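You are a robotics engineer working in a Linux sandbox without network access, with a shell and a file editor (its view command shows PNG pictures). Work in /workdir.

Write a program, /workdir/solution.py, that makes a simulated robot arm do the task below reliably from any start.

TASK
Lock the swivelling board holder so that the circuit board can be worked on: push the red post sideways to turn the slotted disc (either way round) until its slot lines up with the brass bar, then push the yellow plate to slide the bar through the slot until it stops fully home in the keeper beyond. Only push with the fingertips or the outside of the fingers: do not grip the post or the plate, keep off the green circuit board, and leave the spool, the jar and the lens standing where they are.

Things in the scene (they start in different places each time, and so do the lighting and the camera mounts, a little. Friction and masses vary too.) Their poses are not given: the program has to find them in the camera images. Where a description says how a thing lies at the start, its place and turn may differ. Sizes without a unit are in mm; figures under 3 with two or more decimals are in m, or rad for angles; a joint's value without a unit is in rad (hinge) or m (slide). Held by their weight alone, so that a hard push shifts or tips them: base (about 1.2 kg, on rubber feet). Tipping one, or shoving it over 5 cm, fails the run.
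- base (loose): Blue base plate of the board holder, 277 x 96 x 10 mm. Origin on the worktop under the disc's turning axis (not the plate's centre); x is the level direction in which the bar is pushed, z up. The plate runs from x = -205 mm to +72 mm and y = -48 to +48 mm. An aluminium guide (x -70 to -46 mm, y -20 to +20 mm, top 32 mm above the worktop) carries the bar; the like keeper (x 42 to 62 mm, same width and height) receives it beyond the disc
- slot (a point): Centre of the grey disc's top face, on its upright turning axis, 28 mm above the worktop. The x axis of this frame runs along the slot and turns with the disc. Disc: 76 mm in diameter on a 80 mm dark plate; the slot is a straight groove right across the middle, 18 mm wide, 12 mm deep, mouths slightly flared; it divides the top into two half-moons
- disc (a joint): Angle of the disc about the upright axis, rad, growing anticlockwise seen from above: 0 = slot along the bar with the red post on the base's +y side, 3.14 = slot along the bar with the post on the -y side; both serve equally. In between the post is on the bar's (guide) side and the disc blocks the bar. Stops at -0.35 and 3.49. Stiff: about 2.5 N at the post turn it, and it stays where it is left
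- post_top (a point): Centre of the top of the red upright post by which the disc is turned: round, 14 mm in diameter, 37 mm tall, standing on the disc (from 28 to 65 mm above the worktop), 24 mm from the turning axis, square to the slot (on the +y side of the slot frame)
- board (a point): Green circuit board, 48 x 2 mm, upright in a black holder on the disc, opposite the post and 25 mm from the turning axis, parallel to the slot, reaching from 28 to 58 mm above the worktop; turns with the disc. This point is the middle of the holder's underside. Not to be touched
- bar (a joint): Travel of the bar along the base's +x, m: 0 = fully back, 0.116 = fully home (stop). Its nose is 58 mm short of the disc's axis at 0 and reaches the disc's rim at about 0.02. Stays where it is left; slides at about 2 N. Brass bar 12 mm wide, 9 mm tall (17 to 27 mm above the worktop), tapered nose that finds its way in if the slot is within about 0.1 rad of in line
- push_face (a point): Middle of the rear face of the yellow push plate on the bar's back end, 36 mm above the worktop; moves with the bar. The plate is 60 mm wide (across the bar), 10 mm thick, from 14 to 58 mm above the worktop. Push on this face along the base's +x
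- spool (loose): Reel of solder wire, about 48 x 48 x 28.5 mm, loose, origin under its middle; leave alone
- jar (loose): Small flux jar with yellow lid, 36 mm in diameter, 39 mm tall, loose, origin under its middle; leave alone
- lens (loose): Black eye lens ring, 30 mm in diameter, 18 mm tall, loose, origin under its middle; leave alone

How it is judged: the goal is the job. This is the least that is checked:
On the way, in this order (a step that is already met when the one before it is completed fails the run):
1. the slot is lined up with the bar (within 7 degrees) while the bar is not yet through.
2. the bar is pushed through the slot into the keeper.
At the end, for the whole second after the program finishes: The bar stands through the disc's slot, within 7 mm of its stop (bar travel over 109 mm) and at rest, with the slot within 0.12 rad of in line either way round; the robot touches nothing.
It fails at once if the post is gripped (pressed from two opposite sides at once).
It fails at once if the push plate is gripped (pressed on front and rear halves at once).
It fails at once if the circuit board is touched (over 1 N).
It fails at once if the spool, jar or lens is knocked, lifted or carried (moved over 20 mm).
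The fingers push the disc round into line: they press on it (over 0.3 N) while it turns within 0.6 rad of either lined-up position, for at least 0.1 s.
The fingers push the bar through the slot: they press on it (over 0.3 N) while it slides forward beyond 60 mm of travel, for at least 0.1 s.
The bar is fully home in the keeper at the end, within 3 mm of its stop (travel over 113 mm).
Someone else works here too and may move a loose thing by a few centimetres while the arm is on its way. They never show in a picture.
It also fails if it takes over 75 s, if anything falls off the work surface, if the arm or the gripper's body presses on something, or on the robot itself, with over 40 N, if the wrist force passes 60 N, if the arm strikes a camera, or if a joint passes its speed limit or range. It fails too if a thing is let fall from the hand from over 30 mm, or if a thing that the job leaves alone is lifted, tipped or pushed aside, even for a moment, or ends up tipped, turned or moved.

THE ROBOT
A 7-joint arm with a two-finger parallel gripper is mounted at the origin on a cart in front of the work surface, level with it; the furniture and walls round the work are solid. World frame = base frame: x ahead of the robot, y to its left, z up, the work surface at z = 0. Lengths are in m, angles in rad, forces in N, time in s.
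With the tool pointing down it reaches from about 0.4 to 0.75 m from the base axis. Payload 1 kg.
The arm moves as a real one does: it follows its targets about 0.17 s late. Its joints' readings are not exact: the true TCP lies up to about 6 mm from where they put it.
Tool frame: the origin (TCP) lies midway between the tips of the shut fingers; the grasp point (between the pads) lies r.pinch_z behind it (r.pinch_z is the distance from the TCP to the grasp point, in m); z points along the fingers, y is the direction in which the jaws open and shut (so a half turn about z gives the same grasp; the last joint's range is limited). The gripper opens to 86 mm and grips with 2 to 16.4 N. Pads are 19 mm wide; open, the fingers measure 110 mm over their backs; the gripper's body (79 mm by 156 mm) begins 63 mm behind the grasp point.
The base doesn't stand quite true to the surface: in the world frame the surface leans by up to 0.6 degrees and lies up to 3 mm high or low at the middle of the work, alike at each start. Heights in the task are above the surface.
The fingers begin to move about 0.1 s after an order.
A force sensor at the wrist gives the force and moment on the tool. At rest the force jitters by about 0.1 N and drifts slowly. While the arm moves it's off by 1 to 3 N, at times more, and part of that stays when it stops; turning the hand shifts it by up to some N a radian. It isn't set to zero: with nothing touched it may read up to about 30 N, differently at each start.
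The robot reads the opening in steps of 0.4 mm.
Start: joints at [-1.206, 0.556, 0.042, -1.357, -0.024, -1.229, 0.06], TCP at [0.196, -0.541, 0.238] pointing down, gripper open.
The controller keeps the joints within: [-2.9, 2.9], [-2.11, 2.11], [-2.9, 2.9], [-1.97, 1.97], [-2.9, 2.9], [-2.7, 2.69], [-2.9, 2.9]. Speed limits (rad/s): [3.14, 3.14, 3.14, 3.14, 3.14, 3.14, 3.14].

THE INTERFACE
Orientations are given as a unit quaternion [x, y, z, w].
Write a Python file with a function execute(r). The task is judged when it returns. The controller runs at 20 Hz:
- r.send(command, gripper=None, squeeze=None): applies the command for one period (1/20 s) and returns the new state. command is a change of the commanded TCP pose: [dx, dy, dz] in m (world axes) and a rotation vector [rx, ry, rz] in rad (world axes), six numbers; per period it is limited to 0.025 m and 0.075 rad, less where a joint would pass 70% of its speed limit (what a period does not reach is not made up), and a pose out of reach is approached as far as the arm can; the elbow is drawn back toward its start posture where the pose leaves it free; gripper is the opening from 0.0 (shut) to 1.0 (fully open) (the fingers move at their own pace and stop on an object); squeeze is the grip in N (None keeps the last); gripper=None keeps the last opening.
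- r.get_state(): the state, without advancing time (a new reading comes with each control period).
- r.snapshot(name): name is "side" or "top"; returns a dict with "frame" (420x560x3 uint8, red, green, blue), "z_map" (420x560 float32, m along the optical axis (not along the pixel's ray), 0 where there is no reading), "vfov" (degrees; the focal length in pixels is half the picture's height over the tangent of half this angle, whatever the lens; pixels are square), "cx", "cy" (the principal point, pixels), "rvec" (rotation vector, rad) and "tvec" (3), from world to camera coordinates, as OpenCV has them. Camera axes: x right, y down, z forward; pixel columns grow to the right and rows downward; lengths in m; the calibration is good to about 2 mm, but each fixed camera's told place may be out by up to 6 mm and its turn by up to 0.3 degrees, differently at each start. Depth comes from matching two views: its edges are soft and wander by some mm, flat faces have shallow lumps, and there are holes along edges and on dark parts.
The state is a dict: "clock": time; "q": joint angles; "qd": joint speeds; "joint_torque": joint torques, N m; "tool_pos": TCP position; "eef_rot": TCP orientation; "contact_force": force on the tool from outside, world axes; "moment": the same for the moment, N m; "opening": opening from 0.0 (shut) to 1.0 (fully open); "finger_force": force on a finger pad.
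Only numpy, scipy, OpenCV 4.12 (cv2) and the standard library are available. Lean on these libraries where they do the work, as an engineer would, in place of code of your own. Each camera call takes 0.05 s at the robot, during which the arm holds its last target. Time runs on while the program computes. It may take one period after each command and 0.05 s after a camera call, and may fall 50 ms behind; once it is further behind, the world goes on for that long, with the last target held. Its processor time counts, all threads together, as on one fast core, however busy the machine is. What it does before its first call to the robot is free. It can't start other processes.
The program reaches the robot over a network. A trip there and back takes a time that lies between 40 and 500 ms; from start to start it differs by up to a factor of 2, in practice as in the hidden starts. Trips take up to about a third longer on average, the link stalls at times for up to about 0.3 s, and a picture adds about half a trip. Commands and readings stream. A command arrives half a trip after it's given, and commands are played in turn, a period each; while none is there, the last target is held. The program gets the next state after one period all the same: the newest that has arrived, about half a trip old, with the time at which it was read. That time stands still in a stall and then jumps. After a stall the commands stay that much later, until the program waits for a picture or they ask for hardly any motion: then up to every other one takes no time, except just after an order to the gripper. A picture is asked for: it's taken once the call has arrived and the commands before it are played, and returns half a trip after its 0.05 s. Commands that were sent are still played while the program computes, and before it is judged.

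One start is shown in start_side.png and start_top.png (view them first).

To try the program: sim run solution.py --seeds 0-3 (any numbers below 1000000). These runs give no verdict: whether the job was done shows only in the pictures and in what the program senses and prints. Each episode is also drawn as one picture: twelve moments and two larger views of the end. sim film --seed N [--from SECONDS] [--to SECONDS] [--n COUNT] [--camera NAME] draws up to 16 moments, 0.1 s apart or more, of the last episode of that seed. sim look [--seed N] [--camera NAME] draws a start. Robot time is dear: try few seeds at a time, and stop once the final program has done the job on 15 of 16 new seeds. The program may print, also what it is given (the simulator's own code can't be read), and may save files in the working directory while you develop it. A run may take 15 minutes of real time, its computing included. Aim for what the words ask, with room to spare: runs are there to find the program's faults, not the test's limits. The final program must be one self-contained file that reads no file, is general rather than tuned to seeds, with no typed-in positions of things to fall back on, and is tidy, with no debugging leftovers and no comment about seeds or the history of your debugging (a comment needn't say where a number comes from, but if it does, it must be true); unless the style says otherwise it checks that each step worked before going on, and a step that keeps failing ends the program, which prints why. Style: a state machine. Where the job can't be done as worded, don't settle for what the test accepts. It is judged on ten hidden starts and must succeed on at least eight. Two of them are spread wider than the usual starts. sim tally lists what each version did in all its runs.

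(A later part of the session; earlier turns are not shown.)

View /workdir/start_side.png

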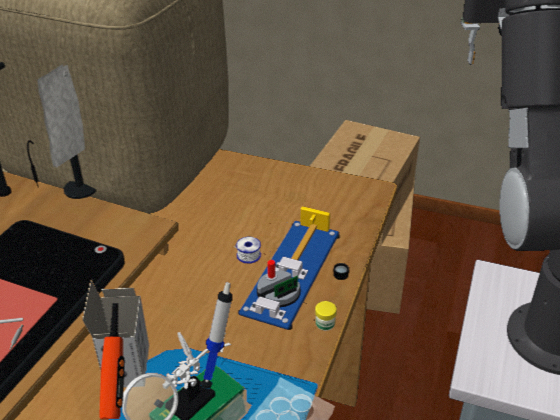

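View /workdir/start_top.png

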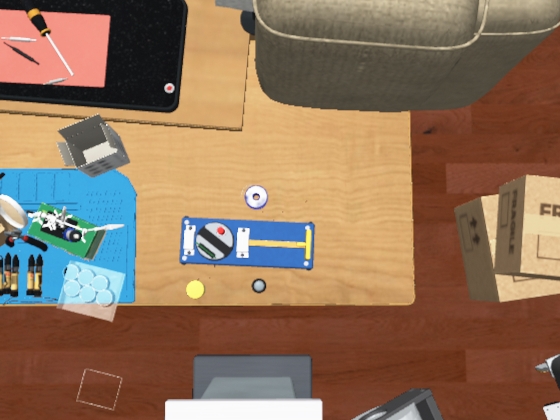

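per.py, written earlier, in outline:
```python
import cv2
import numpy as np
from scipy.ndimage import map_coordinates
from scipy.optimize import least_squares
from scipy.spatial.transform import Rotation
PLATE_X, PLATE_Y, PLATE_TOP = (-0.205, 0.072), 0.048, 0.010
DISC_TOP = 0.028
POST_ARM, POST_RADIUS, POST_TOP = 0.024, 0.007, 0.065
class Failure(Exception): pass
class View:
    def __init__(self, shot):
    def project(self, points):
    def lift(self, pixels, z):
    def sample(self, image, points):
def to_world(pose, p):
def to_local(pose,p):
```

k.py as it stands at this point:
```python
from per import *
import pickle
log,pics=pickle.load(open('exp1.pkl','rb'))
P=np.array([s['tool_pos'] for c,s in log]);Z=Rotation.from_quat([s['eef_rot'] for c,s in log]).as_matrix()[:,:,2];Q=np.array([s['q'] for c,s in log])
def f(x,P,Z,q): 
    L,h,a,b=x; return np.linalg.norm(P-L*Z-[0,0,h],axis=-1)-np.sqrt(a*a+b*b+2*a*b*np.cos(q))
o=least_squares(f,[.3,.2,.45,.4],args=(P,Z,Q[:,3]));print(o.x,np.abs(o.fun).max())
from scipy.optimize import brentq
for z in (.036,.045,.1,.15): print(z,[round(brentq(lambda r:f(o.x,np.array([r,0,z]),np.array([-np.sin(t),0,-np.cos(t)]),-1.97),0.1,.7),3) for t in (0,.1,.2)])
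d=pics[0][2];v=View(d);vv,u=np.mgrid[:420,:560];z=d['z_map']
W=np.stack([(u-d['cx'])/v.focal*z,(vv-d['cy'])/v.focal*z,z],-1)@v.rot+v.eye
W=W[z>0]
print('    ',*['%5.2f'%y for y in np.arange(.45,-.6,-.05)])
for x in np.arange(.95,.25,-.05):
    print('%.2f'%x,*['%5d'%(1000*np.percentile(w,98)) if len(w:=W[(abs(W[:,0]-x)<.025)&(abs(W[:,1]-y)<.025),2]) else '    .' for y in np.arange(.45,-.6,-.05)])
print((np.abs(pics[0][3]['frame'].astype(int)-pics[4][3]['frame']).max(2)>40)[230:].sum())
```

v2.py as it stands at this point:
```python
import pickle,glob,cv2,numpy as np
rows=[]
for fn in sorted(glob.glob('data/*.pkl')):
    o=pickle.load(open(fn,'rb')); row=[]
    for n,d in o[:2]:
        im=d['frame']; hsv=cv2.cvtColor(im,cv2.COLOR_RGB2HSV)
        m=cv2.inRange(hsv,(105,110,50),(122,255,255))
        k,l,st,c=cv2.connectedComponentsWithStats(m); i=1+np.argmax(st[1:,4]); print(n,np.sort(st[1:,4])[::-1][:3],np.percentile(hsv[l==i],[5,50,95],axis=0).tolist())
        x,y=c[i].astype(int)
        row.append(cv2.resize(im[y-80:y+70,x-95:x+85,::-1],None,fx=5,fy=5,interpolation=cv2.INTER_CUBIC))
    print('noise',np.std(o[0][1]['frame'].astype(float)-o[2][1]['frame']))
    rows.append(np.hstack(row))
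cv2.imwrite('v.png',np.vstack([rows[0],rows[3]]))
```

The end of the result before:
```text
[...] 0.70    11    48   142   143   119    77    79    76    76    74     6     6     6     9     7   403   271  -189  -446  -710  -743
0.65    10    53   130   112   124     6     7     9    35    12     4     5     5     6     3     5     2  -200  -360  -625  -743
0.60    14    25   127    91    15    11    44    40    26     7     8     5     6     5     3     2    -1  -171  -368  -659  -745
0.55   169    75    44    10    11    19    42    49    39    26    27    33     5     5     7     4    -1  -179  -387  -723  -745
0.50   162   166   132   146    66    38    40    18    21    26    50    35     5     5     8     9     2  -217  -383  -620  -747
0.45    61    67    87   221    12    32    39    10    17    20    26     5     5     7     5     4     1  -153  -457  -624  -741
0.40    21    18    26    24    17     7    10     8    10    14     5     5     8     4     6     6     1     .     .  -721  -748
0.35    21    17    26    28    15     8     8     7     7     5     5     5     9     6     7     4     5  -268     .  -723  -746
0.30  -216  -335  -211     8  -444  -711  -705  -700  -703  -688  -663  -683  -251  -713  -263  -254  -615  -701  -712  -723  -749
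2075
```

```bash
cd /workdir; cat > k.py <<'E'
from per import *
import pickle
log,pics=pickle.load(open('exp1.pkl','rb'))
P=np.array([s['tool_pos'] for c,s in log]);RR=Rotation.from_quat([s['eef_rot'] for c,s in log]);Q=np.array([s['q'] for c,s in log])
import itertools
def chain(Q,sg):
    R=Rotation.identity(len(Q));out=[]
    for i,a in enumerate('zyzyzyz'):
        R=R*Rotation.from_euler(a,sg[i]*Q[:,i:i+1]);out.append(R)
    return out
best=min(itertools.product([1,-1],repeat=7),key=lambda sg:np.std((chain(Q[::10],sg)[-1].inv()*RR[::10]).as_matrix(),0).sum())
C=chain(Q,best);T=(C[-1].inv()*RR).mean();print(best,T.as_rotvec(),np.std((C[-1].inv()*RR).as_matrix(),0).sum())
def A(Q): return np.concatenate([np.tile(np.eye(3),(len(Q),1,1))]+[c.as_matrix() for c in chain(Q,best)],2)
x=np.linalg.lstsq(A(Q).reshape(-1,24),P.ravel(),rcond=1e-5)[0];print(x.reshape(-1,3).round(3),np.abs(A(Q)@x-P).max())
for z in (.036,.045,.1,.15):
  for t in (0,.1,.2):
    def f(v):
        q=np.array([[v[0],v[1],0,-1.97,0,v[2],0]]);p=(A(q)@x)[0];zz=(chain(q,best)[-1]*T).as_matrix()[0,:,2]
        f.p=p;return [p[1],p[2]-z,zz[0]+np.sin(t)]
    least_squares(f,[0,.7,-.6]);print(z,t,f.p.round(3))
for d in pics[0][2:]:
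  v=View(d);vv,u=np.mgrid[:420,:560];z=d['z_map']
  W=np.stack([(u-d['cx'])/v.focal*z,(vv-d['cy'])/v.focal*z,z],-1)@v.rot+v.eye
  W=W[z>0]
  print('    ',*['%5.2f'%y for y in np.arange(.05,-.4,-.05)])
  for h in np.arange(.45,.05,-.05):
    print('%.2f'%h,*['%5d'%(1000*np.percentile(w,3)) if len(w:=W[(abs(W[:,2]-h)<.025)&(abs(W[:,1]-y)<.025)&(W[:,0]>.5),0]) else '    .' for y in np.arange(.05,-.4,-.05)])
cv2.imwrite('v.png',np.hstack([pics[0][3]['frame'],pics[4][3]['frame']])[...,::-1])
E
python3 k.py
```

```text
(1, 1, 1, -1, 1, -1, 1) [-4.25863640e-18 -1.04636055e-15  3.14159265e+00] 7.723668306836844e-16
[[ 0.    -0.     0.141]
 [-0.     0.047  0.141]
 [ 0.     0.047  0.227]
 [-0.    -0.036  0.227]
 [ 0.    -0.036  0.176]
 [-0.    -0.023  0.176]
 [-0.    -0.023  0.155]
 [ 0.    -0.     0.155]] 9.08995101411847e-16
0.036 0 [ 0.449 -0.     0.036]
0.036 0.1 [ 0.419 -0.     0.036]
0.036 0.2 [ 0.389 -0.     0.036]
0.045 0 [ 0.448 -0.     0.045]
0.045 0.1 [ 0.417 -0.     0.045]
0.045 0.2 [ 0.387 -0.     0.045]
0.1 0 [ 0.435 -0.     0.1  ]
0.1 0.1 [ 0.405 -0.     0.1  ]
0.1 0.2 [ 0.376 -0.     0.1  ]
0.15 0 [ 0.418 -0.     0.15 ]
0.15 0.1 [ 0.387 -0.     0.15 ]
0.15 0.2 [ 0.359 -0.     0.15 ]
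      0.05  0.00 -0.05 -0.10 -0.15 -0.20 -0.25 -0.30 -0.35
0.45     .     .   750   748   741   737   734   730   743
0.40     .     .   745   740   732   731   727   722   728
0.35     .   783   743   738   730   729   727   722   726
0.30     .   780   738   733   730   727   727   724   725
0.25     .   775   736   732   730   727   727   722   722
0.20     .   770   736   734   731   728   726   723   724
0.15     .   793   738   736   731   727   726   726   728
0.10   710   733   740   737   732   727   729   728   733
      0.05  0.00 -0.05 -0.10 -0.15 -0.20 -0.25 -0.30 -0.35
0.45     .     .   776   753   744     .     .     .     .
0.40     .     .   760   746   744   737   731   727     .
0.35     .   904   756   737   736   736   730   726   729
0.30   903   895   754   739   735   735   725   722   724
0.25   904   898   752   743   737   730   728   723   725
0.20   904   895   752   737   734   732   728   728   733
0.15     .   904   754   740   735   731   728   726   731
0.10   920   903   755   741   736   734   730   729   733
```

```bash
cd /workdir; cat > solution.py <<'E'
"""Lock the board holder: turn the disc into line by its post, then slide the bar home.

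Both pushes are made with the flat back of a shut finger. The holder is measured in the top
camera's colour picture; showing the fingertips to the same camera ties it to the arm.
Lengths are in m, angles in rad, forces in N, times in s.
"""
from dataclasses import dataclass
from enum import Enum, auto

import cv2
import numpy as np
from scipy.ndimage import map_coordinates
from scipy.optimize import least_squares
from scipy.spatial.transform import Rotation

# The holder, in its own frame.
BASE_REAR, BASE_FRONT, BASE_HALF_WIDTH = -0.205, 0.072, 0.048
BASE_BOTTOM, BASE_TOP = 0.002, 0.010
DISC_TOP = 0.028
POST_ARM, POST_RADIUS, POST_TOP = 0.024, 0.007, 0.065
PLATE_TOP, PLATE_THICKNESS = 0.058, 0.010
FACE_HOME = -0.080              # x of the push face with the bar at its stop
BAR_STROKE = 0.116

# The robot.
PERIOD = 0.05
PAD_HALF_WIDTH = 0.0095
FINGER_BACK = 0.009             # from the TCP to the back of a shut finger, near its tip
UPRIGHT_REACH = 0.47            # nearer the base axis than this, the hand leans outward
HAND_LENGTH = 0.31              # from the wrist to the TCP

# Motion.
TRAVEL_Z, HOVER_Z, POST_PUSH_Z, PLATE_PUSH_Z = 0.12, 0.082, 0.045, 0.040
TRAVEL_SPEED, TURN_RATE = 0.28, 0.85
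LOWER_SPEED, POST_SPEED, BAR_SPEED, SEAT_SPEED = 0.022, 0.016, 0.028, 0.004
STAND_OFF = 0.009               # gap at which the finger comes down behind what it will push
SHOW_LEAN = 0.8                 # lean that brings the fingertips out from under the hand

# Checks.
BLOCKED_FORCE, SEATED_FORCE = 9.0, 3.5
SLOT_AIM, SLOT_LIMIT = 0.05, 0.085
HOME_TOLERANCE = 0.003
HURRY_TIME, LAST_START_TIME = 45.0, 64.0
MAX_VISITS = 5

# Colours as OpenCV HSV ranges.
BLUE = [((104, 100, 50), (120, 255, 255))]
SURELY_BLUE = [((106, 150, 80), (114, 255, 255))]
RED = [((0, 130, 110), (6, 255, 255)), ((172, 130, 110), (180, 255, 255))]
YELLOW = [((23, 80, 150), (36, 255, 255))]


class StepFailed(Exception):
    """A step did not work; the scene is looked at afresh before anything is tried again."""


def unit(angle):
    """Level unit vector with the given heading."""
    return np.array([np.cos(angle), np.sin(angle), 0.0])


def wrap(angle, period=2 * np.pi):
    return (angle + period / 2) % period - period / 2


def azimuth(point):
    return np.arctan2(point[..., 1], point[..., 0])


def at_height(point, z):
    return np.array([point[0], point[1], z])


# ---------------------------------------------------------------- vision

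class View:
    """One camera picture with its geometry."""

    def __init__(self, shot):
        self.rgb = shot["frame"].astype(np.float32)
        self.hsv = cv2.cvtColor(shot["frame"], cv2.COLOR_RGB2HSV)
        self.focal = self.rgb.shape[0] / 2 / np.tan(np.radians(shot["vfov"]) / 2)
        self.centre = np.array([shot["cx"], shot["cy"]])
        self.rot = Rotation.from_rotvec(shot["rvec"]).as_matrix()
        self.eye = -self.rot.T @ shot["tvec"]

    def mask(self, colour):
        return np.max([cv2.inRange(self.hsv, low, high) for low, high in colour], axis=0)

    def lift(self, pixels, z):
        """World points at height z that are seen at the pixels."""
        xy = (pixels - self.centre) / self.focal
        rays = np.concatenate([xy, np.ones_like(xy[..., :1])], axis=-1) @ self.rot
        return self.eye + rays * (z - self.eye[2]) / rays[..., 2:]

    def points(self, colour, z):
        """All pixels of a colour, lifted to height z."""
        return self.lift(np.argwhere(self.mask(colour))[:, ::-1], z)

    def sample(self, image, points):
        """Values of a one-channel image where the world points are seen."""
        p = (points - self.eye) @ self.rot.T
        uv = self.focal * p[..., :2] / p[..., 2:] + self.centre
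        return map_coordinates(image, [uv[..., 1], uv[..., 0]], order=1, mode="nearest")


@dataclass
class Frame:
    """A level frame: origin and heading of its x axis."""
    origin: np.ndarray
    yaw: float

    def to_world(self, points):
        return np.asarray(points) @ Rotation.from_euler("z", self.yaw).as_matrix().T + self.origin

    def to_local(self, points):
        return (points - self.origin) @ Rotation.from_euler("z", self.yaw).as_matrix()


@dataclass
class Holder:
    base: Frame
    disc: float     # angle of the disc
    face: float     # x of the push face in the base's frame

    @property
    def slot_error(self):
        return wrap(self.disc, np.pi)

    @property
    def travel(self):
        return BAR_STROKE + self.face - FACE_HOME


def find_base(view):
    """Rough frame of the base: a blue patch of the right size, with the post at its front."""
    size = np.array([2 * BASE_HALF_WIDTH, BASE_FRONT - BASE_REAR])
    reds = view.points(RED, POST_TOP)
    blue = cv2.morphologyEx(view.mask(BLUE), cv2.MORPH_CLOSE, np.ones((3, 3), np.uint8))
    contours, _ = cv2.findContours(blue, cv2.RETR_EXTERNAL, cv2.CHAIN_APPROX_NONE)
    for contour in sorted(contours, key=cv2.contourArea, reverse=True)[:5]:
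        # Opening the filled patch cuts off thin attachments such as the spool's blue rim.
        patch = cv2.drawContours(np.zeros_like(blue), [contour], 0, 255, cv2.FILLED)
        patch = cv2.morphologyEx(patch, cv2.MORPH_OPEN,
                                 cv2.getStructuringElement(cv2.MORPH_ELLIPSE, (5, 5)))
        if not patch.any():
            continue
        xy = view.lift(np.argwhere(patch)[:, ::-1], BASE_TOP)[:, :2]
        middle, sides, degrees = cv2.minAreaRect(xy.astype(np.float32))
        if np.abs(np.sort(sides) - size).max() > 0.02:
            continue
        along = np.radians(degrees) + (np.pi / 2 if sides[0] < sides[1] else 0)
        for yaw in wrap(along), wrap(along + np.pi):
            base = Frame(at_height(middle, 0) - unit(yaw) * (BASE_FRONT + BASE_REAR) / 2, yaw)
            if len(post_points(base, reds)) >= 10:
                return base
    raise StepFailed("the holder is not to be seen")


def post_points(base, reds):
    local = base.to_local(reds)[:, :2]
    return local[np.linalg.norm(local, axis=1) < POST_ARM + 2 * POST_RADIUS]


def refine_base(view, base):
    """Fit the base's rectangle to its outline, found to a fraction of a pixel."""
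    blueness = view.rgb[..., 2] - view.rgb[..., 0]
    middle = np.array([(BASE_FRONT + BASE_REAR) / 2, 0, 0])
    half = np.array([(BASE_FRONT - BASE_REAR) / 2, BASE_HALF_WIDTH, 0])
    steps = np.linspace(-0.007, 0.007, 29)
    points, normals = [], []
    for heading in np.arange(4) * np.pi / 2:
        normal, tangent = unit(heading), unit(heading + np.pi / 2)
        side = middle + normal * half
        faces_camera = (base.to_local(view.eye) - side) @ normal > 0
        side[2] = BASE_BOTTOM if faces_camera else BASE_TOP
        span = np.abs(tangent) @ half - 0.012
        for station in np.arange(-span, span, 0.004):
            line = base.to_world(side + station * tangent + np.outer(steps, normal))
            profile = view.sample(blueness, line)
            inner, outer = profile.max(), profile[-1]
            if inner > 50 and outer < -20:
                level = (inner + outer) / 2
                i = np.flatnonzero(profile > level)[-1]
                share = (profile[i] - level) / (profile[i] - profile[i + 1])
                points.append(line[i] + share * (line[i + 1] - line[i]))
                normals.append(normal)
    if len(points) < 80:
        raise StepFailed("too little of the base's outline is visible")
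    points, normals = np.array(points), np.array(normals)

    def misfit(p):
        local = Frame(at_height(p, 0), p[2]).to_local(points)
        return np.sum((local - middle) * normals, axis=1) - np.abs(normals) @ half - p[3]

    fit = least_squares(misfit, [*base.origin[:2], base.yaw, 0], loss="soft_l1", f_scale=0.0005)
    if np.median(np.abs(fit.fun)) > 0.0015:
        raise StepFailed("the blue outline does not fit the base")
    return Frame(at_height(fit.x, 0), fit.x[2])


def measure_disc(view, base):
    """Disc angle: roughly from the post, then from the centre line of the dark slot."""
    post = post_points(base, view.points(RED, POST_TOP - 0.005))
    if len(post) < 10:
        raise StepFailed("the post is not to be seen")
    rough = wrap(azimuth(post.mean(axis=0)) - np.pi) + np.pi / 2
    x, y = np.meshgrid(np.linspace(-0.028, 0.028, 29), np.linspace(-0.014, 0.014, 57))
    grid = np.stack([x, y, np.full_like(x, DISC_TOP)], axis=-1)
    angle = rough
    for _ in range(3):
        shade = view.sample(view.rgb[..., 2], Frame(base.origin, base.yaw + angle).to_world(grid))
        dark, light = np.percentile(shade, [20, 90])
        weight = np.clip((0.75 - (shade - dark) / (light - dark + 1)) * 2, 0, 1) + 1e-6
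        angle += np.arctan(np.polyfit(x[0], np.average(y, axis=0, weights=weight), 1)[0])
    if abs(angle - rough) > 0.2:
        raise StepFailed("the slot and the post disagree about the disc's angle")
    return angle


def measure_face(view, base):
    """Place of the push face along the base, from the plate's top either side of the bar."""
    x, y = np.meshgrid(np.arange(BASE_REAR - 0.005, FACE_HOME + 0.025, 0.0005),
                       np.r_[-0.024:-0.011:0.002, 0.012:0.025:0.002])
    grid = base.to_world(np.stack([x, y, np.full_like(x, PLATE_TOP)], axis=-1))
    yellow = view.sample(view.mask(YELLOW) / 255.0, grid).mean(axis=0)
    brightness = view.sample(view.rgb[..., 1], grid).mean(axis=0)
    if yellow.max() < 0.5:
        raise StepFailed("the push plate is not to be seen")
    # The top is better lit than whichever upright face shows beside it.
    top = (yellow > 0.5) & (brightness > 0.85 * brightness[yellow > 0.5].max())
    return np.median(x[0, top]) - PLATE_THICKNESS / 2


def measure_holder(view):
    base = refine_base(view, refine_base(view, find_base(view)))
    return Holder(base, measure_disc(view, base), measure_face(view, base))


def measure_hand_offset(opened, shut, position, rotation):
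    """Level vector from where the camera sees the fingertips to where the arm reports them.

    The leaning fingers are what differs between a picture with the jaws open and one with
    them shut; the far end of that patch is the upper edge of the tips.
    """
    edge = position + rotation.apply([PAD_HALF_WIDTH, 0, 0])
    frame = Frame(edge, azimuth(rotation.apply([0, 0, 1])))
    x, y = np.meshgrid(np.arange(-0.03, 0.03, 0.0005), np.arange(-0.028, 0.028, 0.0005))
    change = shut.sample(np.linalg.norm(shut.rgb - opened.rgb, axis=-1),
                         frame.to_world(np.stack([x, y, 0 * x], axis=-1)))
    strong = change[change > 30]
    if strong.size < 300:
        raise StepFailed("the fingertips are not to be seen")
    seen = change > np.percentile(strong, 70) / 2
    tip = x[0, seen.sum(axis=0) >= 12].max(initial=x.min())
    across = y[seen[:, (x[0] > tip - 0.008) & (x[0] < tip - 0.002)].sum(axis=1) >= 6, 0]
    if across.size == 0 or tip > 0.025 or not 0.012 < np.ptp(across) < 0.028:
        raise StepFailed("the fingertips' outline is not as expected")
    return edge - frame.to_world([tip, (across.min() + across.max()) / 2, 0])


def base_has_moved(before, now):
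    """True if blue shows where there was none; the arm can only hide blue, not add it."""
    known = cv2.dilate(before.mask(BLUE), np.ones((3, 3), np.uint8))
    return np.count_nonzero(now.mask(SURELY_BLUE) & ~known) > 40


# ---------------------------------------------------------------- motion
# A pose is [x, y, z, lean about x, lean about y, yaw], so that blending two poses never
# takes the last joint the wrong way round.

def orientation(pose):
    return Rotation.from_rotvec([*pose[3:5], 0]) * Rotation.from_euler("xz", [np.pi, pose[5]])


def hand_pose(point, yaw):
    """Fingers down at a point, leaning only as far as the elbow's range requires."""
    lean = max(0.0, UPRIGHT_REACH - np.hypot(*point[:2])) / HAND_LENGTH
    return np.r_[point, lean * unit(azimuth(point) + np.pi / 2)[:2], yaw]


def pushing_yaw(point, heading):
    """Hand yaw that faces a finger's back along the heading, with the least wrist twist."""
    return azimuth(point) + wrap(heading - np.pi / 2 - azimuth(point), np.pi)


class Arm:
    def __init__(self, robot):
        self.robot = robot
        self.state = robot.get_state()
        self.pose = self.measured_pose()

    @property
    def force(self):
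        return self.state["contact_force"]

    def measured_pose(self):
        rotation = Rotation.from_quat(self.state["eef_rot"])
        lean, _ = Rotation.align_vectors(rotation.apply([0, 0, 1]), [0, 0, -1])
        yaw = azimuth((lean.inv() * rotation).apply([1, 0, 0]))
        return np.r_[self.state["tool_pos"], lean.as_rotvec()[:2], yaw]

    def look(self, camera):
        return View(self.robot.snapshot(camera))

    def step(self, pose):
        turn = (orientation(pose) * orientation(self.pose).inv()).as_rotvec()
        self.state = self.robot.send(np.r_[pose[:3] - self.pose[:3], turn])
        self.pose = pose

    def move(self, goal, speed=TRAVEL_SPEED):
        """Smooth move through free space."""
        start, change = self.pose, goal - self.pose
        distance = np.linalg.norm(change[:3])
        duration = max(distance / speed, np.linalg.norm(change[3:]) / TURN_RATE,
                       2.0 * np.sqrt(distance))
        for t in np.linspace(0, 1, int(duration / PERIOD) + 3)[1:]:
            self.step(start + change * t * t * (3 - 2 * t))

    def feel_along(self, poses, stop):
        """Play one pose per period; return False as soon as stop(force) holds."""
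        for pose in poses:
            self.step(pose)
            if stop(self.force):
                return False
        return True

    def feel_to(self, goal, speed, stop):
        count = int(np.linalg.norm(goal[:3] - self.pose[:3]) / (speed * PERIOD)) + 2
        return self.feel_along(np.linspace(self.pose, goal, count)[1:], stop)

    def settle(self):
        """Hold until the readings stand still, then count further moves from the read pose."""
        start = since = self.state["clock"]
        anchor = self.state["tool_pos"]
        while self.state["clock"] < min(max(start + 0.45, since + 0.2), start + 2.0):
            self.step(self.pose)
            if np.linalg.norm(self.state["tool_pos"] - anchor) > 0.0003:
                since, anchor = self.state["clock"], self.state["tool_pos"]
        self.pose = self.measured_pose()

    def set_jaws(self, opening):
        deadline = self.state["clock"] + 3.0
        while abs(self.state["opening"] - opening) > 0.015:
            if self.state["clock"] > deadline:
                raise StepFailed("the jaws do not reach their opening")
            self.state = self.robot.send(np.zeros(6), gripper=opening, squeeze=16.0)

    def rise(self):
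        if self.pose[2] < HOVER_Z:
            self.move(np.r_[self.pose[:2], HOVER_Z + 0.005, self.pose[3:]])


# ---------------------------------------------------------------- the job

class State(Enum):
    SURVEY = auto()
    CALIBRATE = auto()
    TURN_DISC = auto()
    SLIDE_BAR = auto()
    DONE = auto()


class Job:
    def __init__(self, robot):
        self.arm = Arm(robot)
        self.holder = None          # as last seen by the top camera
        self.side_view = None       # taken at the same time, to notice if the base is moved
        self.offset = None          # from the top camera's world to the arm's
        self.last_push = None       # (base, angle aimed at, heading) of an unchecked turn
        self.seated = False         # the bar's stop was felt

    def run(self):
        steps = {State.SURVEY: self.survey, State.CALIBRATE: self.calibrate,
                 State.TURN_DISC: self.turn_disc, State.SLIDE_BAR: self.slide_bar}
        visits = dict.fromkeys(steps, 0)
        state, reason = State.SURVEY, "its result stays out of tolerance"
        while state is not State.DONE:
            visits[state] += 1
            if visits[state] > MAX_VISITS:
                print(f"Giving up: {state.name} keeps failing: {reason}.")
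                return
            if state is not State.SURVEY and self.clock > LAST_START_TIME:
                print(f"Giving up: no time is left for {state.name}.")
                return
            try:
                following = steps[state]()
                visits[State.SURVEY] = 0 if state is State.SURVEY else visits[State.SURVEY]
                state = following
            except StepFailed as failure:
                print(f"{self.clock:5.1f} s  {state.name} failed: {failure}")
                state, reason = State.SURVEY, failure
        print(f"{self.clock:5.1f} s  the holder is locked")

    @property
    def clock(self):
        return self.arm.state["clock"]

    def survey(self):
        """Measure the holder with the arm out of the picture and choose the next step."""
        self.clear_view()
        holder = self.holder = measure_holder(self.arm.look("top"))
        self.side_view = self.arm.look("side")
        print(f"{self.clock:5.1f} s  slot {holder.slot_error:+.3f} rad out of line, "
              f"bar travel {holder.travel * 1000:.1f} mm")
        self.learn_from_push()
        if self.seated and holder.travel > BAR_STROKE - HOME_TOLERANCE:
            return State.DONE
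        if self.offset is None:
            return State.CALIBRATE
        tolerance = SLOT_AIM if self.clock < HURRY_TIME else SLOT_LIMIT
        if abs(holder.slot_error) > tolerance and holder.travel < BAR_STROKE / 2:
            return State.TURN_DISC
        return State.SLIDE_BAR

    def calibrate(self):
        """Show the fingertips to the top camera, over the plain middle of the base."""
        arm, base = self.arm, self.holder.base
        camera = arm.look("top").eye
        backdrop = base.to_world([-0.115, 0.025, BASE_TOP])
        point = backdrop + (camera - backdrop) * (TRAVEL_Z - BASE_TOP) / camera[2]
        outward = azimuth(point)
        arm.set_jaws(1.0)
        arm.move(np.r_[point, SHOW_LEAN * unit(outward)[:2], outward + np.pi / 2])
        arm.settle()
        opened = arm.look("top")
        arm.set_jaws(0.0)
        self.offset = measure_hand_offset(opened, arm.look("top"), arm.state["tool_pos"],
                                          Rotation.from_quat(arm.state["eef_rot"]))
        print(f"{self.clock:5.1f} s  camera-to-arm offset {np.round(self.offset[:2] * 1000, 1)} mm")
        self.require_unmoved()
        return State.TURN_DISC

    def turn_disc(self):
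        """Push the post along its circle to the nearer lined-up angle, turning the hand with it."""
        arm, holder = self.arm, self.holder
        base = Frame(holder.base.origin + self.offset, holder.base.yaw)
        start, goal = holder.disc, holder.disc - holder.slot_error
        sense = np.sign(goal - start)

        def heading(angle):
            return base.yaw + angle + np.pi / 2 + sense * np.pi / 2

        halfway = (start + goal) / 2
        yaw = pushing_yaw(base.origin, heading(halfway))

        def behind_post(angle, gap=0.0):
            post = at_height(base.origin + POST_ARM * unit(base.yaw + angle + np.pi / 2), POST_PUSH_Z)
            point = post - (POST_RADIUS + FINGER_BACK + gap) * unit(heading(angle))
            return hand_pose(point, yaw + angle - halfway)

        blocked = self.lower_to(behind_post(start, STAND_OFF))
        # The sweep stops short; the rest is made up from the joint readings, under load.
        sweep = max(abs(goal - start) - 0.08, 0.0)
        count = int(sweep * POST_ARM / (POST_SPEED * PERIOD)) + 1
        arc = [behind_post(a) for a in start + sense * np.linspace(0, sweep, count)]
        free = arm.feel_to(arc[0], POST_SPEED, blocked) and arm.feel_along(arc, blocked)
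        end, forward = behind_post(goal), unit(heading(goal))
        for _ in range(3):
            arm.settle()
            short = (end[:3] - arm.pose[:3]) @ forward
            if not free or short < 0.0004:
                break
            free = arm.feel_to(arm.pose + np.r_[short * forward, 0, 0, 0], POST_SPEED, blocked)
        self.withdraw(heading(halfway + arm.pose[5] - yaw))
        if not free:
            raise StepFailed("the finger met too much resistance at the post")
        self.last_push = (holder.base, goal, sense, forward)
        return State.SURVEY

    def slide_bar(self):
        """Push the plate along the base, slowly over the last stretch, until the stop is felt."""
        arm, holder = self.arm, self.holder
        base = Frame(holder.base.origin + self.offset, holder.base.yaw)
        yaw = pushing_yaw(base.to_world([FACE_HOME, 0, 0]), base.yaw)
        forward = unit(base.yaw)

        def behind_face(x):
            return hand_pose(base.to_world([x - FINGER_BACK, 0, PLATE_PUSH_Z]), yaw)

        self.seated = False
        start = holder.face - 1.5 * STAND_OFF
        blocked = self.lower_to(behind_face(start))
        path = [behind_face(x) for x in np.arange(start, FACE_HOME - 0.007, BAR_SPEED * PERIOD)]
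        if arm.feel_along(path, blocked):
            arm.settle()
            sliding = arm.force

            def at_stop(force):
                return (sliding - force) @ forward > SEATED_FORCE or blocked(force)

            self.seated = not arm.feel_to(behind_face(FACE_HOME + 0.012), SEAT_SPEED, at_stop)
        self.withdraw(base.yaw)
        if not self.seated:
            raise StepFailed("the bar jammed or its stop was not felt")
        return State.SURVEY

    def clear_view(self):
        """Swing the arm to the right of the holder, out of both cameras' way."""
        if self.holder is None:
            return
        corners = self.holder.base.to_world([[x, y, 0] for x in (BASE_REAR, BASE_FRONT)
                                             for y in (-BASE_HALF_WIDTH, BASE_HALF_WIDTH)])
        bearing = min(azimuth(corners).min() - 0.36, azimuth(self.arm.pose) - 0.1)
        self.arm.rise()
        self.arm.move(hand_pose(at_height(0.52 * unit(bearing), TRAVEL_Z), self.arm.pose[5]))
        self.arm.settle()

    def lower_to(self, pose):
        """Come down on a pose from above; return a test for too much force from then on."""
        arm = self.arm
        hover = np.r_[pose[:2], HOVER_Z, pose[3:]]
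        arm.move(hover + [0, 0, 0.015, 0, 0, 0])
        arm.settle()
        self.require_unmoved()
        arm.move(hover)
        rest = arm.force

        def blocked(force):
            return np.linalg.norm(force - rest) > BLOCKED_FORCE

        if not arm.feel_to(pose, LOWER_SPEED, blocked):
            arm.rise()
            raise StepFailed("the finger met something on its way down")
        return blocked

    def withdraw(self, heading):
        """Back the finger off what it was pushing, then lift it."""
        self.arm.move(self.arm.pose - np.r_[STAND_OFF * unit(heading), 0, 0, 0])
        self.arm.rise()

    def require_unmoved(self):
        if base_has_moved(self.side_view, self.arm.look("side")):
            raise StepFailed("the holder has been moved")

    def learn_from_push(self):
        """Put a small miss of the last turn down to the offset, along the line of that push."""
        if self.last_push is None:
            return
        base, goal, sense, forward = self.last_push
        self.last_push = None
        short = sense * (goal - self.holder.disc) * POST_ARM
        if np.linalg.norm(base.origin - self.holder.base.origin) < 0.003 and abs(short) < 0.008:
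            self.offset = self.offset + short * forward


def execute(r):
    Job(r).run()
E
cat > t.py <<'E'
from solution import *
import glob,pickle,time
for fn in sorted(glob.glob('data/*.pkl')):
    o=pickle.load(open(fn,'rb'))
    for k in (0,2):
        t=time.time();v=View(o[k][1]);h=measure_holder(v);p=post_points(h.base,v.points(RED,.06)).mean(0)
        print(h,np.hypot(*p),np.arctan2(-p[0],p[1])%6.283,time.time()-t)
E
python3 t.py
cat > mk.sh <<'E'
# development wrapper: solution + recording of pictures and readings
cat solution.py > dbg.py
cat >> dbg.py <<'F'

import pickle
class Rec:
    def __init__(s,r): s.r=r; s.log=[]; s.pics=[]
    def get_state(s): s.s=s.r.get_state(); return s.s
    def send(s,c,**k): s.s=s.r.send(c,**k); s.log.append((np.array(c),s.s)); return s.s
    def snapshot(s,n):
        d=s.r.snapshot(n); s.pics.append((n,s.s,{k:v for k,v in d.items() if k!='z_map'})); return d
def execute(r):
    R=Rec(r)
    try: Job(R).run()
    finally:
        n='rec/%d.pkl'%int(abs(R.pics[0][2]['tvec'][0])*1e6); print(n)
        pickle.dump((R.log,R.pics),open(n,'wb'))
F
E
mkdir -p rec
```

```text
Holder(base=Frame(origin=array([0.5629747 , 0.10937534, 0.        ]), yaw=np.float64(1.2230354557945384)), disc=np.float64(1.2035833278165136), face=np.float64(-0.19349999999999998)) 0.025557611591431828 1.215289866444695 0.3715190887451172
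Holder(base=Frame(origin=array([0.56297775, 0.10937667, 0.        ]), yaw=np.float64(1.223022097437269)), disc=np.float64(1.2035202211517755), face=np.float64(-0.19349999999999998)) 0.025428640925155215 1.2100158497693991 0.0708155632019043
Holder(base=Frame(origin=array([ 0.55059572, -0.01040854,  0.        ]), yaw=np.float64(1.5195744577727532)), disc=np.float64(0.7850542686337882), face=np.float64(-0.19299999999999998)) 0.024919030075908878 0.7739632751577635 0.05455470085144043
Holder(base=Frame(origin=array([ 0.55059632, -0.01040948,  0.        ]), yaw=np.float64(1.5195910208939325)), disc=np.float64(0.7848709059756422), face=np.float64(-0.19299999999999998)) 0.024918861231890018 0.7739026985175329 0.05503416061401367
Holder(base=Frame(origin=array([ 0.59305747, -0.01588382,  0.        ]), yaw=np.float64(0.9406342318481051)), disc=np.float64(1.7663863683534704), face=np.float64(-0.18949999999999997)) 0.02468964777508931 1.7548755465518133 0.1372239589691162
Holder(base=Frame(origin=array([ 0.59305694, -0.01588286,  0.        ]), yaw=np.float64(0.9406252279626215)), disc=np.float64(1.7663978295549922), face=np.float64(-0.18949999999999997)) 0.02469028353855716 1.7549205394243044 0.04718756675720215
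Holder(base=Frame(origin=array([ 0.56977977, -0.13653067,  0.        ]), yaw=np.float64(0.39025905230435826)), disc=np.float64(2.176951761141957), face=np.float64(-0.18724999999999997)) 0.023917270229871425 2.152704357250904 0.049687862396240234
Holder(base=Frame(origin=array([ 0.56978047, -0.13653026,  0.        ]), yaw=np.float64(0.3902566490287256)), disc=np.float64(2.177083862634518), face=np.float64(-0.18724999999999997)) 0.02391800279605998 2.1526923227073906 0.04875898361206055
```

```bash
cd /workdir; sh mk.sh; sim run dbg.py --seeds 0-1
```

```text
seed 0: ran (38.73 s, 0.28 s of it while the program computed)
  peaks (forces smoothed over 0.04 s; joint_speed as a share of its limit): {'wrist_N': 7.96, 'joint_speed': 0.44}
  printed:
      0.0 s  slot -0.965 rad out of line, bar travel 8.8 mm
      6.0 s  camera-to-arm offset [-3.5 -4.1] mm
     21.4 s  slot -0.041 rad out of line, bar travel 8.8 mm
     37.0 s  slot -0.041 rad out of line, bar travel 114.3 mm
     37.0 s  the holder is locked
    rec/52307.pkl
seed 1: ran (37.68 s, 0.57 s of it while the program computed)
  peaks (forces smoothed over 0.04 s; joint_speed as a share of its limit): {'wrist_N': 5.89, 'joint_speed': 0.52}
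  printed:
      0.0 s  slot +1.204 rad out of line, bar travel 2.5 mm
      6.0 s  camera-to-arm offset [  4.8 -10.5] mm
     20.7 s  slot -0.018 rad out of line, bar travel 2.8 mm
     36.0 s  slot -0.019 rad out of line, bar travel 113.8 mm
     36.0 s  the holder is locked
    rec/58631.pkl
seed 0 drawn, picture: /workdir/pics/film_7_0.png
seed 1 drawn, picture: /workdir/pics/film_7_1.png
2 run
```

View /workdir/pics/film_7_0.png

```bash
cd /workdir; cat > an.py <<'E'
from solution import *
import pickle,sys
import importlib.util
rows=[];plots=[]
for fn in sys.argv[1:]:
    log,pics=pickle.load(open(fn,'rb'))
    tops=[(s,View(d)) for n,s,d in pics if n=='top']
    def crop(v,fr,x0,x1,w,z,res=.0004):
        x,y=np.meshgrid(np.arange(x0,x1,res),np.arange(w,-w,-res));g=fr.to_world(np.stack([x,y,0*x+z],-1))
        return np.stack([v.sample(v.rgb[...,c],g) for c in (2,1,0)],-1).astype('u1')
    s,v=[t for t in tops if t[0]['opening']<.1][0];R=Rotation.from_quat(s['eef_rot'])
    op=[t for t in tops if t[0]['opening']>.9][-1][1]
    off=measure_hand_offset(op,v,s['tool_pos'],R)
    fr=Frame(s['tool_pos']+R.apply([PAD_HALF_WIDTH,0,0])-off,azimuth(R.apply([0,0,1])))
    a=crop(v,fr,-.05,.03,.06,0);cv2.line(a,(125,128),(125,172),(0,0,255),1)
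    h=measure_holder(tops[-1][1]);b=crop(tops[-1][1],h.base,-.13,.08,.06,.032)
    sd=View([d for n,s,d in pics if n=='side'][-1]);p=(h.base.to_world([-.03,0,.03])-sd.eye)@sd.rot.T;u,w=(sd.focal*p[:2]/p[2]+sd.centre).astype(int)
    c=cv2.resize(sd.rgb[w-37:w+38,u-50:u+50,::-1].astype('u1'),(400,300),interpolation=cv2.INTER_CUBIC)
    T=np.array([s['clock'] for c_,s in log]);F=np.array([s['contact_force'] for c_,s in log]);P=np.array([s['tool_pos'] for c_,s in log]);Q=np.array([s['q'] for c_,s in log])
    g=np.full((300,800,3),255,'u1');Fl=(F-F[0])@Rotation.from_euler('z',h.base.yaw).as_matrix()
    for k in range(-10,11,5): cv2.line(g,(0,150-k*12),(800,150-k*12),(220,220,220))
    for y,col in zip([*(Fl.T*12),P[:,2]*1000-150],[(0,0,255),(0,160,0),(255,0,0),(0,0,0)]):
        cv2.polylines(g,[np.c_[T/T[-1]*800,150-y].astype('i4')],False,col)
    print(fn,'q range',Q.min(0).round(2),Q.max(0).round(2),'face',h.face)
    rows.append(np.hstack([a[:300,:200],b[:300,:525],c,g]))
cv2.imwrite('v.png',np.vstack(rows))
E
python3 an.py rec/*.pkl
```

View /workdir/v.png

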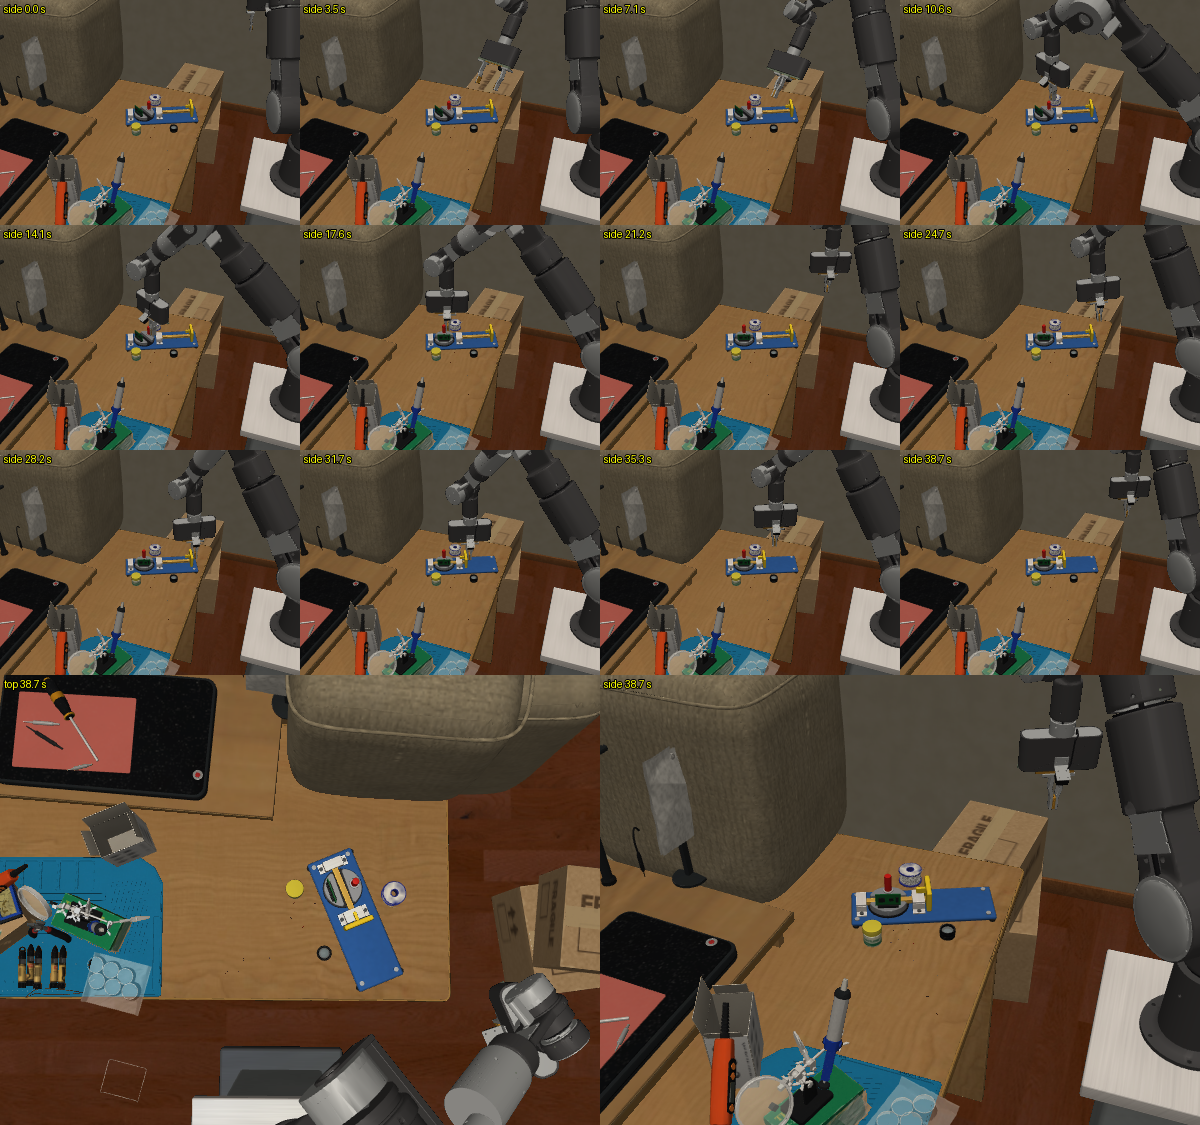

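```text
rec/52307.pkl q range [-1.22  0.51 -0.41 -1.89 -0.12 -1.26 -2.23] [ 0.01  0.81  0.62 -1.37  0.57 -0.6   1.82] face -0.08174999999999988
rec/58631.pkl q range [-1.21  0.47 -0.22 -1.79 -0.02 -1.26 -2.17] [ 0.34  0.81  0.66 -1.37  0.5  -0.66  0.41] face -0.08224999999999988
```

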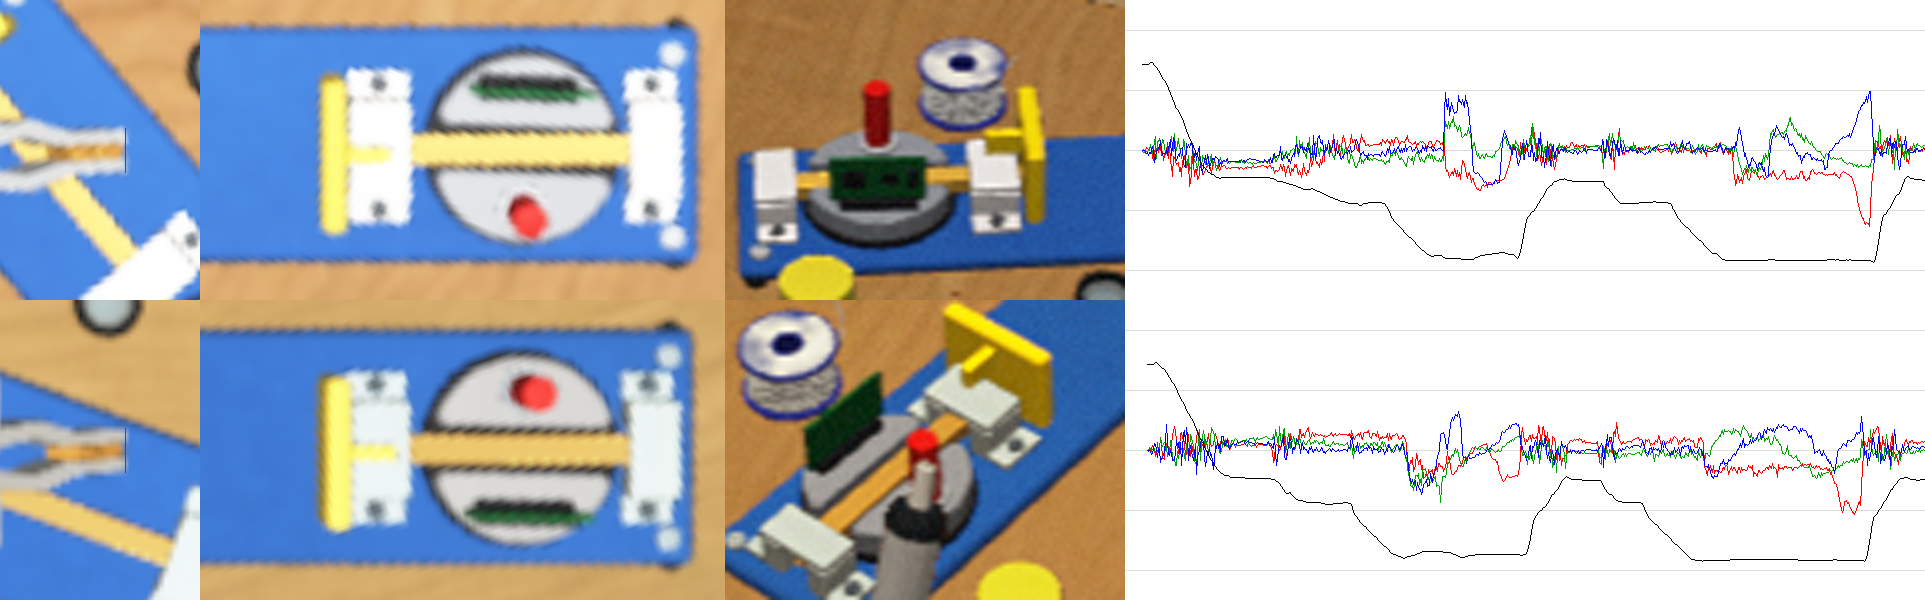

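```bash
cd /workdir; cat > an2.py <<'E'
from solution import *
import pickle,sys
for fn in sys.argv[1:]:
    log,pics=pickle.load(open(fn,'rb'))
    H=[]
    for n,s,d in pics:
        if n=='top':
            try: h=measure_holder(View(d));H.append(h);print(round(s['clock'],1),h.base.origin.round(4),round(h.base.yaw,4),round(h.disc,3),round(h.face,4))
            except StepFailed as e: print(s['clock'],e)
    b=H[-1].base;R=Rotation.from_euler('z',b.yaw).as_matrix();F0=log[-1][1]['contact_force']
    for c,s in log[-150:-50:3]: print(round(s['clock'],2),(c[:3]@R*20000).round(0),(b.to_local(s['tool_pos'])*1000).round(1),((s['contact_force']-F0)@R).round(1))
E
python3 an2.py rec/*.pkl
```

```text
0.0 [ 0.5698 -0.1365  0.    ] 0.3903 2.177 -0.1872
0.0 [ 0.5698 -0.1365  0.    ] 0.3903 2.177 -0.1872
4.9 the holder is not to be seen
Traceback (most recent call last):
  File "/workdir/an2.py", line 8, in <module>
    try: h=measure_holder(View(d));H.append(h);print(round(s['clock'],1),h.base.origin.round(4),round(h.base.yaw,4),round(h.disc,3),round(h.face,4))
           ~~~~~~~~~~~~~~^^^^^^^^^
  File "/workdir/solution.py", line 237, in measure_holder
    return Holder(base, measure_disc(view, base), measure_face(view, base))
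                                                  ~~~~~~~~~~~~^^^^^^^^^^^^
  File "/workdir/solution.py", line 231, in measure_face
    top = (yellow > 0.5) & (brightness > 0.85 * brightness[yellow > 0.5].max())
                                                ~~~~~~~~~~~~~~~~~~~~~~~~~~~~^^
ValueError: zero-size array to reduction operation maximum which has no identity
```

```bash
cd /workdir; sed -i 's/if yellow.max() < 0.5:/if yellow.max() <= 0.5:/' solution.py; python3 an2.py rec/*.pkl
```

```text
0.0 [ 0.5698 -0.1365  0.    ] 0.3903 2.177 -0.1872
0.0 [ 0.5698 -0.1365  0.    ] 0.3903 2.177 -0.1872
4.9 the holder is not to be seen
5.975 the push plate is not to be seen
21.4 [ 0.5698 -0.1365  0.    ] 0.3903 3.101 -0.1872
37.0 [ 0.5698 -0.1365  0.    ] 0.3903 3.1 -0.0817
29.52 [28.  0.  0.] [-161.1   -2.2   39.7] [-2.3 -0.8 -1.8]
29.67 [28.  0.  0.] [-157.   -2.   40.] [-2.2 -1.2 -2.4]
29.82 [28.  0.  0.] [-152.3   -1.9   40.2] [-2.   1.  -0.1]
29.97 [28.  0.  0.] [-147.8   -1.9   40.1] [-1.8  1.3  1.3]
30.12 [28.  0.  0.] [-143.9   -2.1   39.9] [-2.4  0.8  2. ]
30.15 [28.  0.  0.] [-143.    -2.2   39.9] [-2.5  0.9  1.9]
30.42 [28.  0.  0.] [-136.5   -2.4   39.7] [-1.8  0.9  1.1]
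30.57 [28.  0.  0.] [-134.    -2.5   39.7] [-2.5  1.2  1.3]
30.72 [28.  0.  0.] [-130.2   -2.8   39.7] [-2.5  2.2  0.3]
30.87 [28.  0.  0.] [-126.2   -2.9   39.7] [-2.5  1.8  0.5]
31.02 [28.  0.  0.] [-121.1   -2.9   39.7] [-2.2  1.3 -0.3]
31.17 [28.  0.  0.] [-116.7   -2.9   39.8] [-2.1  1.  -0.5]
31.32 [28.  0.  0.] [-112.4   -2.9   39.8] [-1.8  0.5 -0.9]
31.47 [0. 0. 0.] [-108.1   -2.9   39.8] [-2.6  0.9 -0.4]
31.62 [0. 0. 0.] [-103.9   -2.9   39.8] [-2.5  0.2 -0.4]
31.77 [0. 0. 0.] [-100.6   -2.9   39.8] [-1.7  0.1 -0.8]
31.92 [0. 0. 0.] [-100.4   -2.9   39.9] [-2.  -0.2 -0.8]
32.07 [4. 0. 0.] [-100.2   -2.9   39.8] [-1.9 -0.5 -0.9]
32.22 [4. 0. 0.] [-100.1   -2.9   39.9] [-1.9 -0.9 -1. ]
32.37 [4. 0. 0.] [-99.8  -2.9  39.9] [-2.2 -0.8 -1.7]
32.52 [4. 0. 0.] [-99.1  -2.8  40. ] [-2.1 -0.6 -0.3]
32.67 [4. 0. 0.] [-98.3  -2.8  40. ] [-2.1 -1.1 -0. ]
32.82 [4. 0. 0.] [-97.8  -2.8  40. ] [-2.1 -1.1  0.5]
32.97 [4. 0. 0.] [-97.2  -2.8  40. ] [-2.3 -1.2  0.5]
33.12 [4. 0. 0.] [-96.6  -2.8  40. ] [-2.  -1.   0.9]
33.27 [4. 0. 0.] [-96.   -2.7  40. ] [-1.9 -1.4  1. ]
33.42 [4. 0. 0.] [-95.4  -2.8  40. ] [-2.1 -1.5  1.1]
33.57 [4. 0. 0.] [-95.1  -2.8  40. ] [-2.3 -1.5  1.3]
33.72 [4. 0. 0.] [-95.1  -2.7  40. ] [-2.9 -1.6  1.9]
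33.87 [4. 0. 0.] [-95.1  -2.7  40. ] [-4.2 -1.6  2.8]
34.02 [4. 0. 0.] [-95.1  -2.7  39.9] [-5.5 -1.6  3.7]
34.17 [-45.  -0.   0.] [-95.1  -2.7  40. ] [-6.1 -1.8  3.9]
34.32 [-19.  -0.   0.] [-95.1  -2.7  40. ] [-6.2 -1.7  3.9]
34.47 [  0.   0. 105.] [-95.1  -2.7  39.7] [-5.1 -1.7  4.8]
0.0 [0.563  0.1094 0.    ] 1.223 1.204 -0.1935
0.0 [0.563  0.1094 0.    ] 1.223 1.204 -0.1935
5.1083 the holder is not to be seen
6.0167 the holder is not to be seen
20.7 [0.563  0.1094 0.    ] 1.223 -0.018 -0.1932
36.0 [0.5635 0.1125 0.    ] 1.2231 -0.019 -0.0822
28.52 [28. -0.  0.] [-143.9   -8.9   40.1] [-2.4  1.   1.3]
28.68 [28. -0.  0.] [-139.7   -9.    40.1] [-2.5  1.1  0.9]
28.82 [28. -0.  0.] [-135.4   -9.    40.1] [-2.1  1.   1.2]
28.98 [28. -0.  0.] [-131.2   -9.    40.1] [-2.   0.8  1.4]
29.12 [28. -0.  0.] [-127.1   -9.    40.1] [-1.8  0.6  1.3]
29.27 [28. -0.  0.] [-122.8   -9.1   40.1] [-2.3  0.9  1.7]
29.43 [28. -0.  0.] [-118.7   -9.1   40.1] [-2.2  0.5  1.8]
29.57 [28. -0.  0.] [-114.5   -9.1   40.1] [-2.1 -0.2  1.8]
29.73 [0. 0. 0.] [-110.3   -9.1   40.1] [-2.1 -0.   1.8]
29.88 [0. 0. 0.] [-108.    -9.1   40.1] [-2.1 -0.4  1.4]
30.02 [0. 0. 0.] [-108.    -9.1   40. ] [-2.4 -0.5  1.5]
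30.18 [ 4.  0. -0.] [-107.7   -9.1   40.1] [-2.1 -0.4  1.7]
30.32 [ 4.  0. -0.] [-107.3   -9.1   40. ] [-2.1 -0.8  1.2]
30.48 [ 4.  0. -0.] [-107.   -9.   40.] [-1.8 -1.2  1.6]
30.62 [ 4.  0. -0.] [-106.8   -9.    39.9] [-2.  -1.4  1.3]
30.77 [ 4.  0. -0.] [-106.5   -8.9   39.8] [-2.  -1.3  1. ]
30.93 [ 4.  0. -0.] [-106.1   -8.9   39.9] [-2.1 -2.2  0.5]
31.07 [ 4.  0. -0.] [-104.8   -8.9   39.9] [-2.  -2.3 -0.3]
31.23 [ 4.  0. -0.] [-104.2   -8.5   39.9] [-2.1 -2.  -0.1]
31.38 [ 4.  0. -0.] [-103.6   -8.5   39.9] [-2.3 -2.1 -0.7]
31.52 [ 4.  0. -0.] [-103.    -8.3   40. ] [-2.2 -1.8 -0.8]
31.68 [ 4.  0. -0.] [-102.4   -8.3   40. ] [-2.2 -1.7 -1.3]
31.82 [ 4.  0. -0.] [-102.3   -8.3   40. ] [-3.  -1.6 -1.6]
31.98 [ 4.  0. -0.] [-102.3   -8.3   40. ] [-3.5 -1.5 -1.2]
32.12 [ 4.  0. -0.] [-102.3   -8.3   40. ] [-4.8 -1.4 -0.1]
32.27 [ 4.  0. -0.] [-102.3   -8.3   40. ] [-5.9 -1.2  0.2]
32.42 [ 4.  0. -0.] [-101.2   -8.1   40. ] [-4.9 -0.9  0.1]
32.58 [ 4.  0. -0.] [-100.6   -8.    40. ] [-5.3 -1.   0.6]
32.73 [ 4.  0. -0.] [-100.6   -8.    40. ] [-5.9 -0.9  0.7]
32.88 [-45.   0.   0.] [-100.1   -7.9   40. ] [-5.6 -0.6  1.2]
33.02 [-19.   0.   0.] [-99.2  -7.8  40. ] [-5.  -0.7  1.2]
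33.17 [  0.   0. 105.] [-99.2  -8.1  39.6] [-2.3  0.8  1.8]
33.33 [  0.   0. 139.] [-100.2   -7.    41.2] [-0.4 -0.1 -0.2]
33.48 [ 0.  0. 71.] [-103.3   -4.8   57.5] [ 0.1  0.1 -1.1]
```

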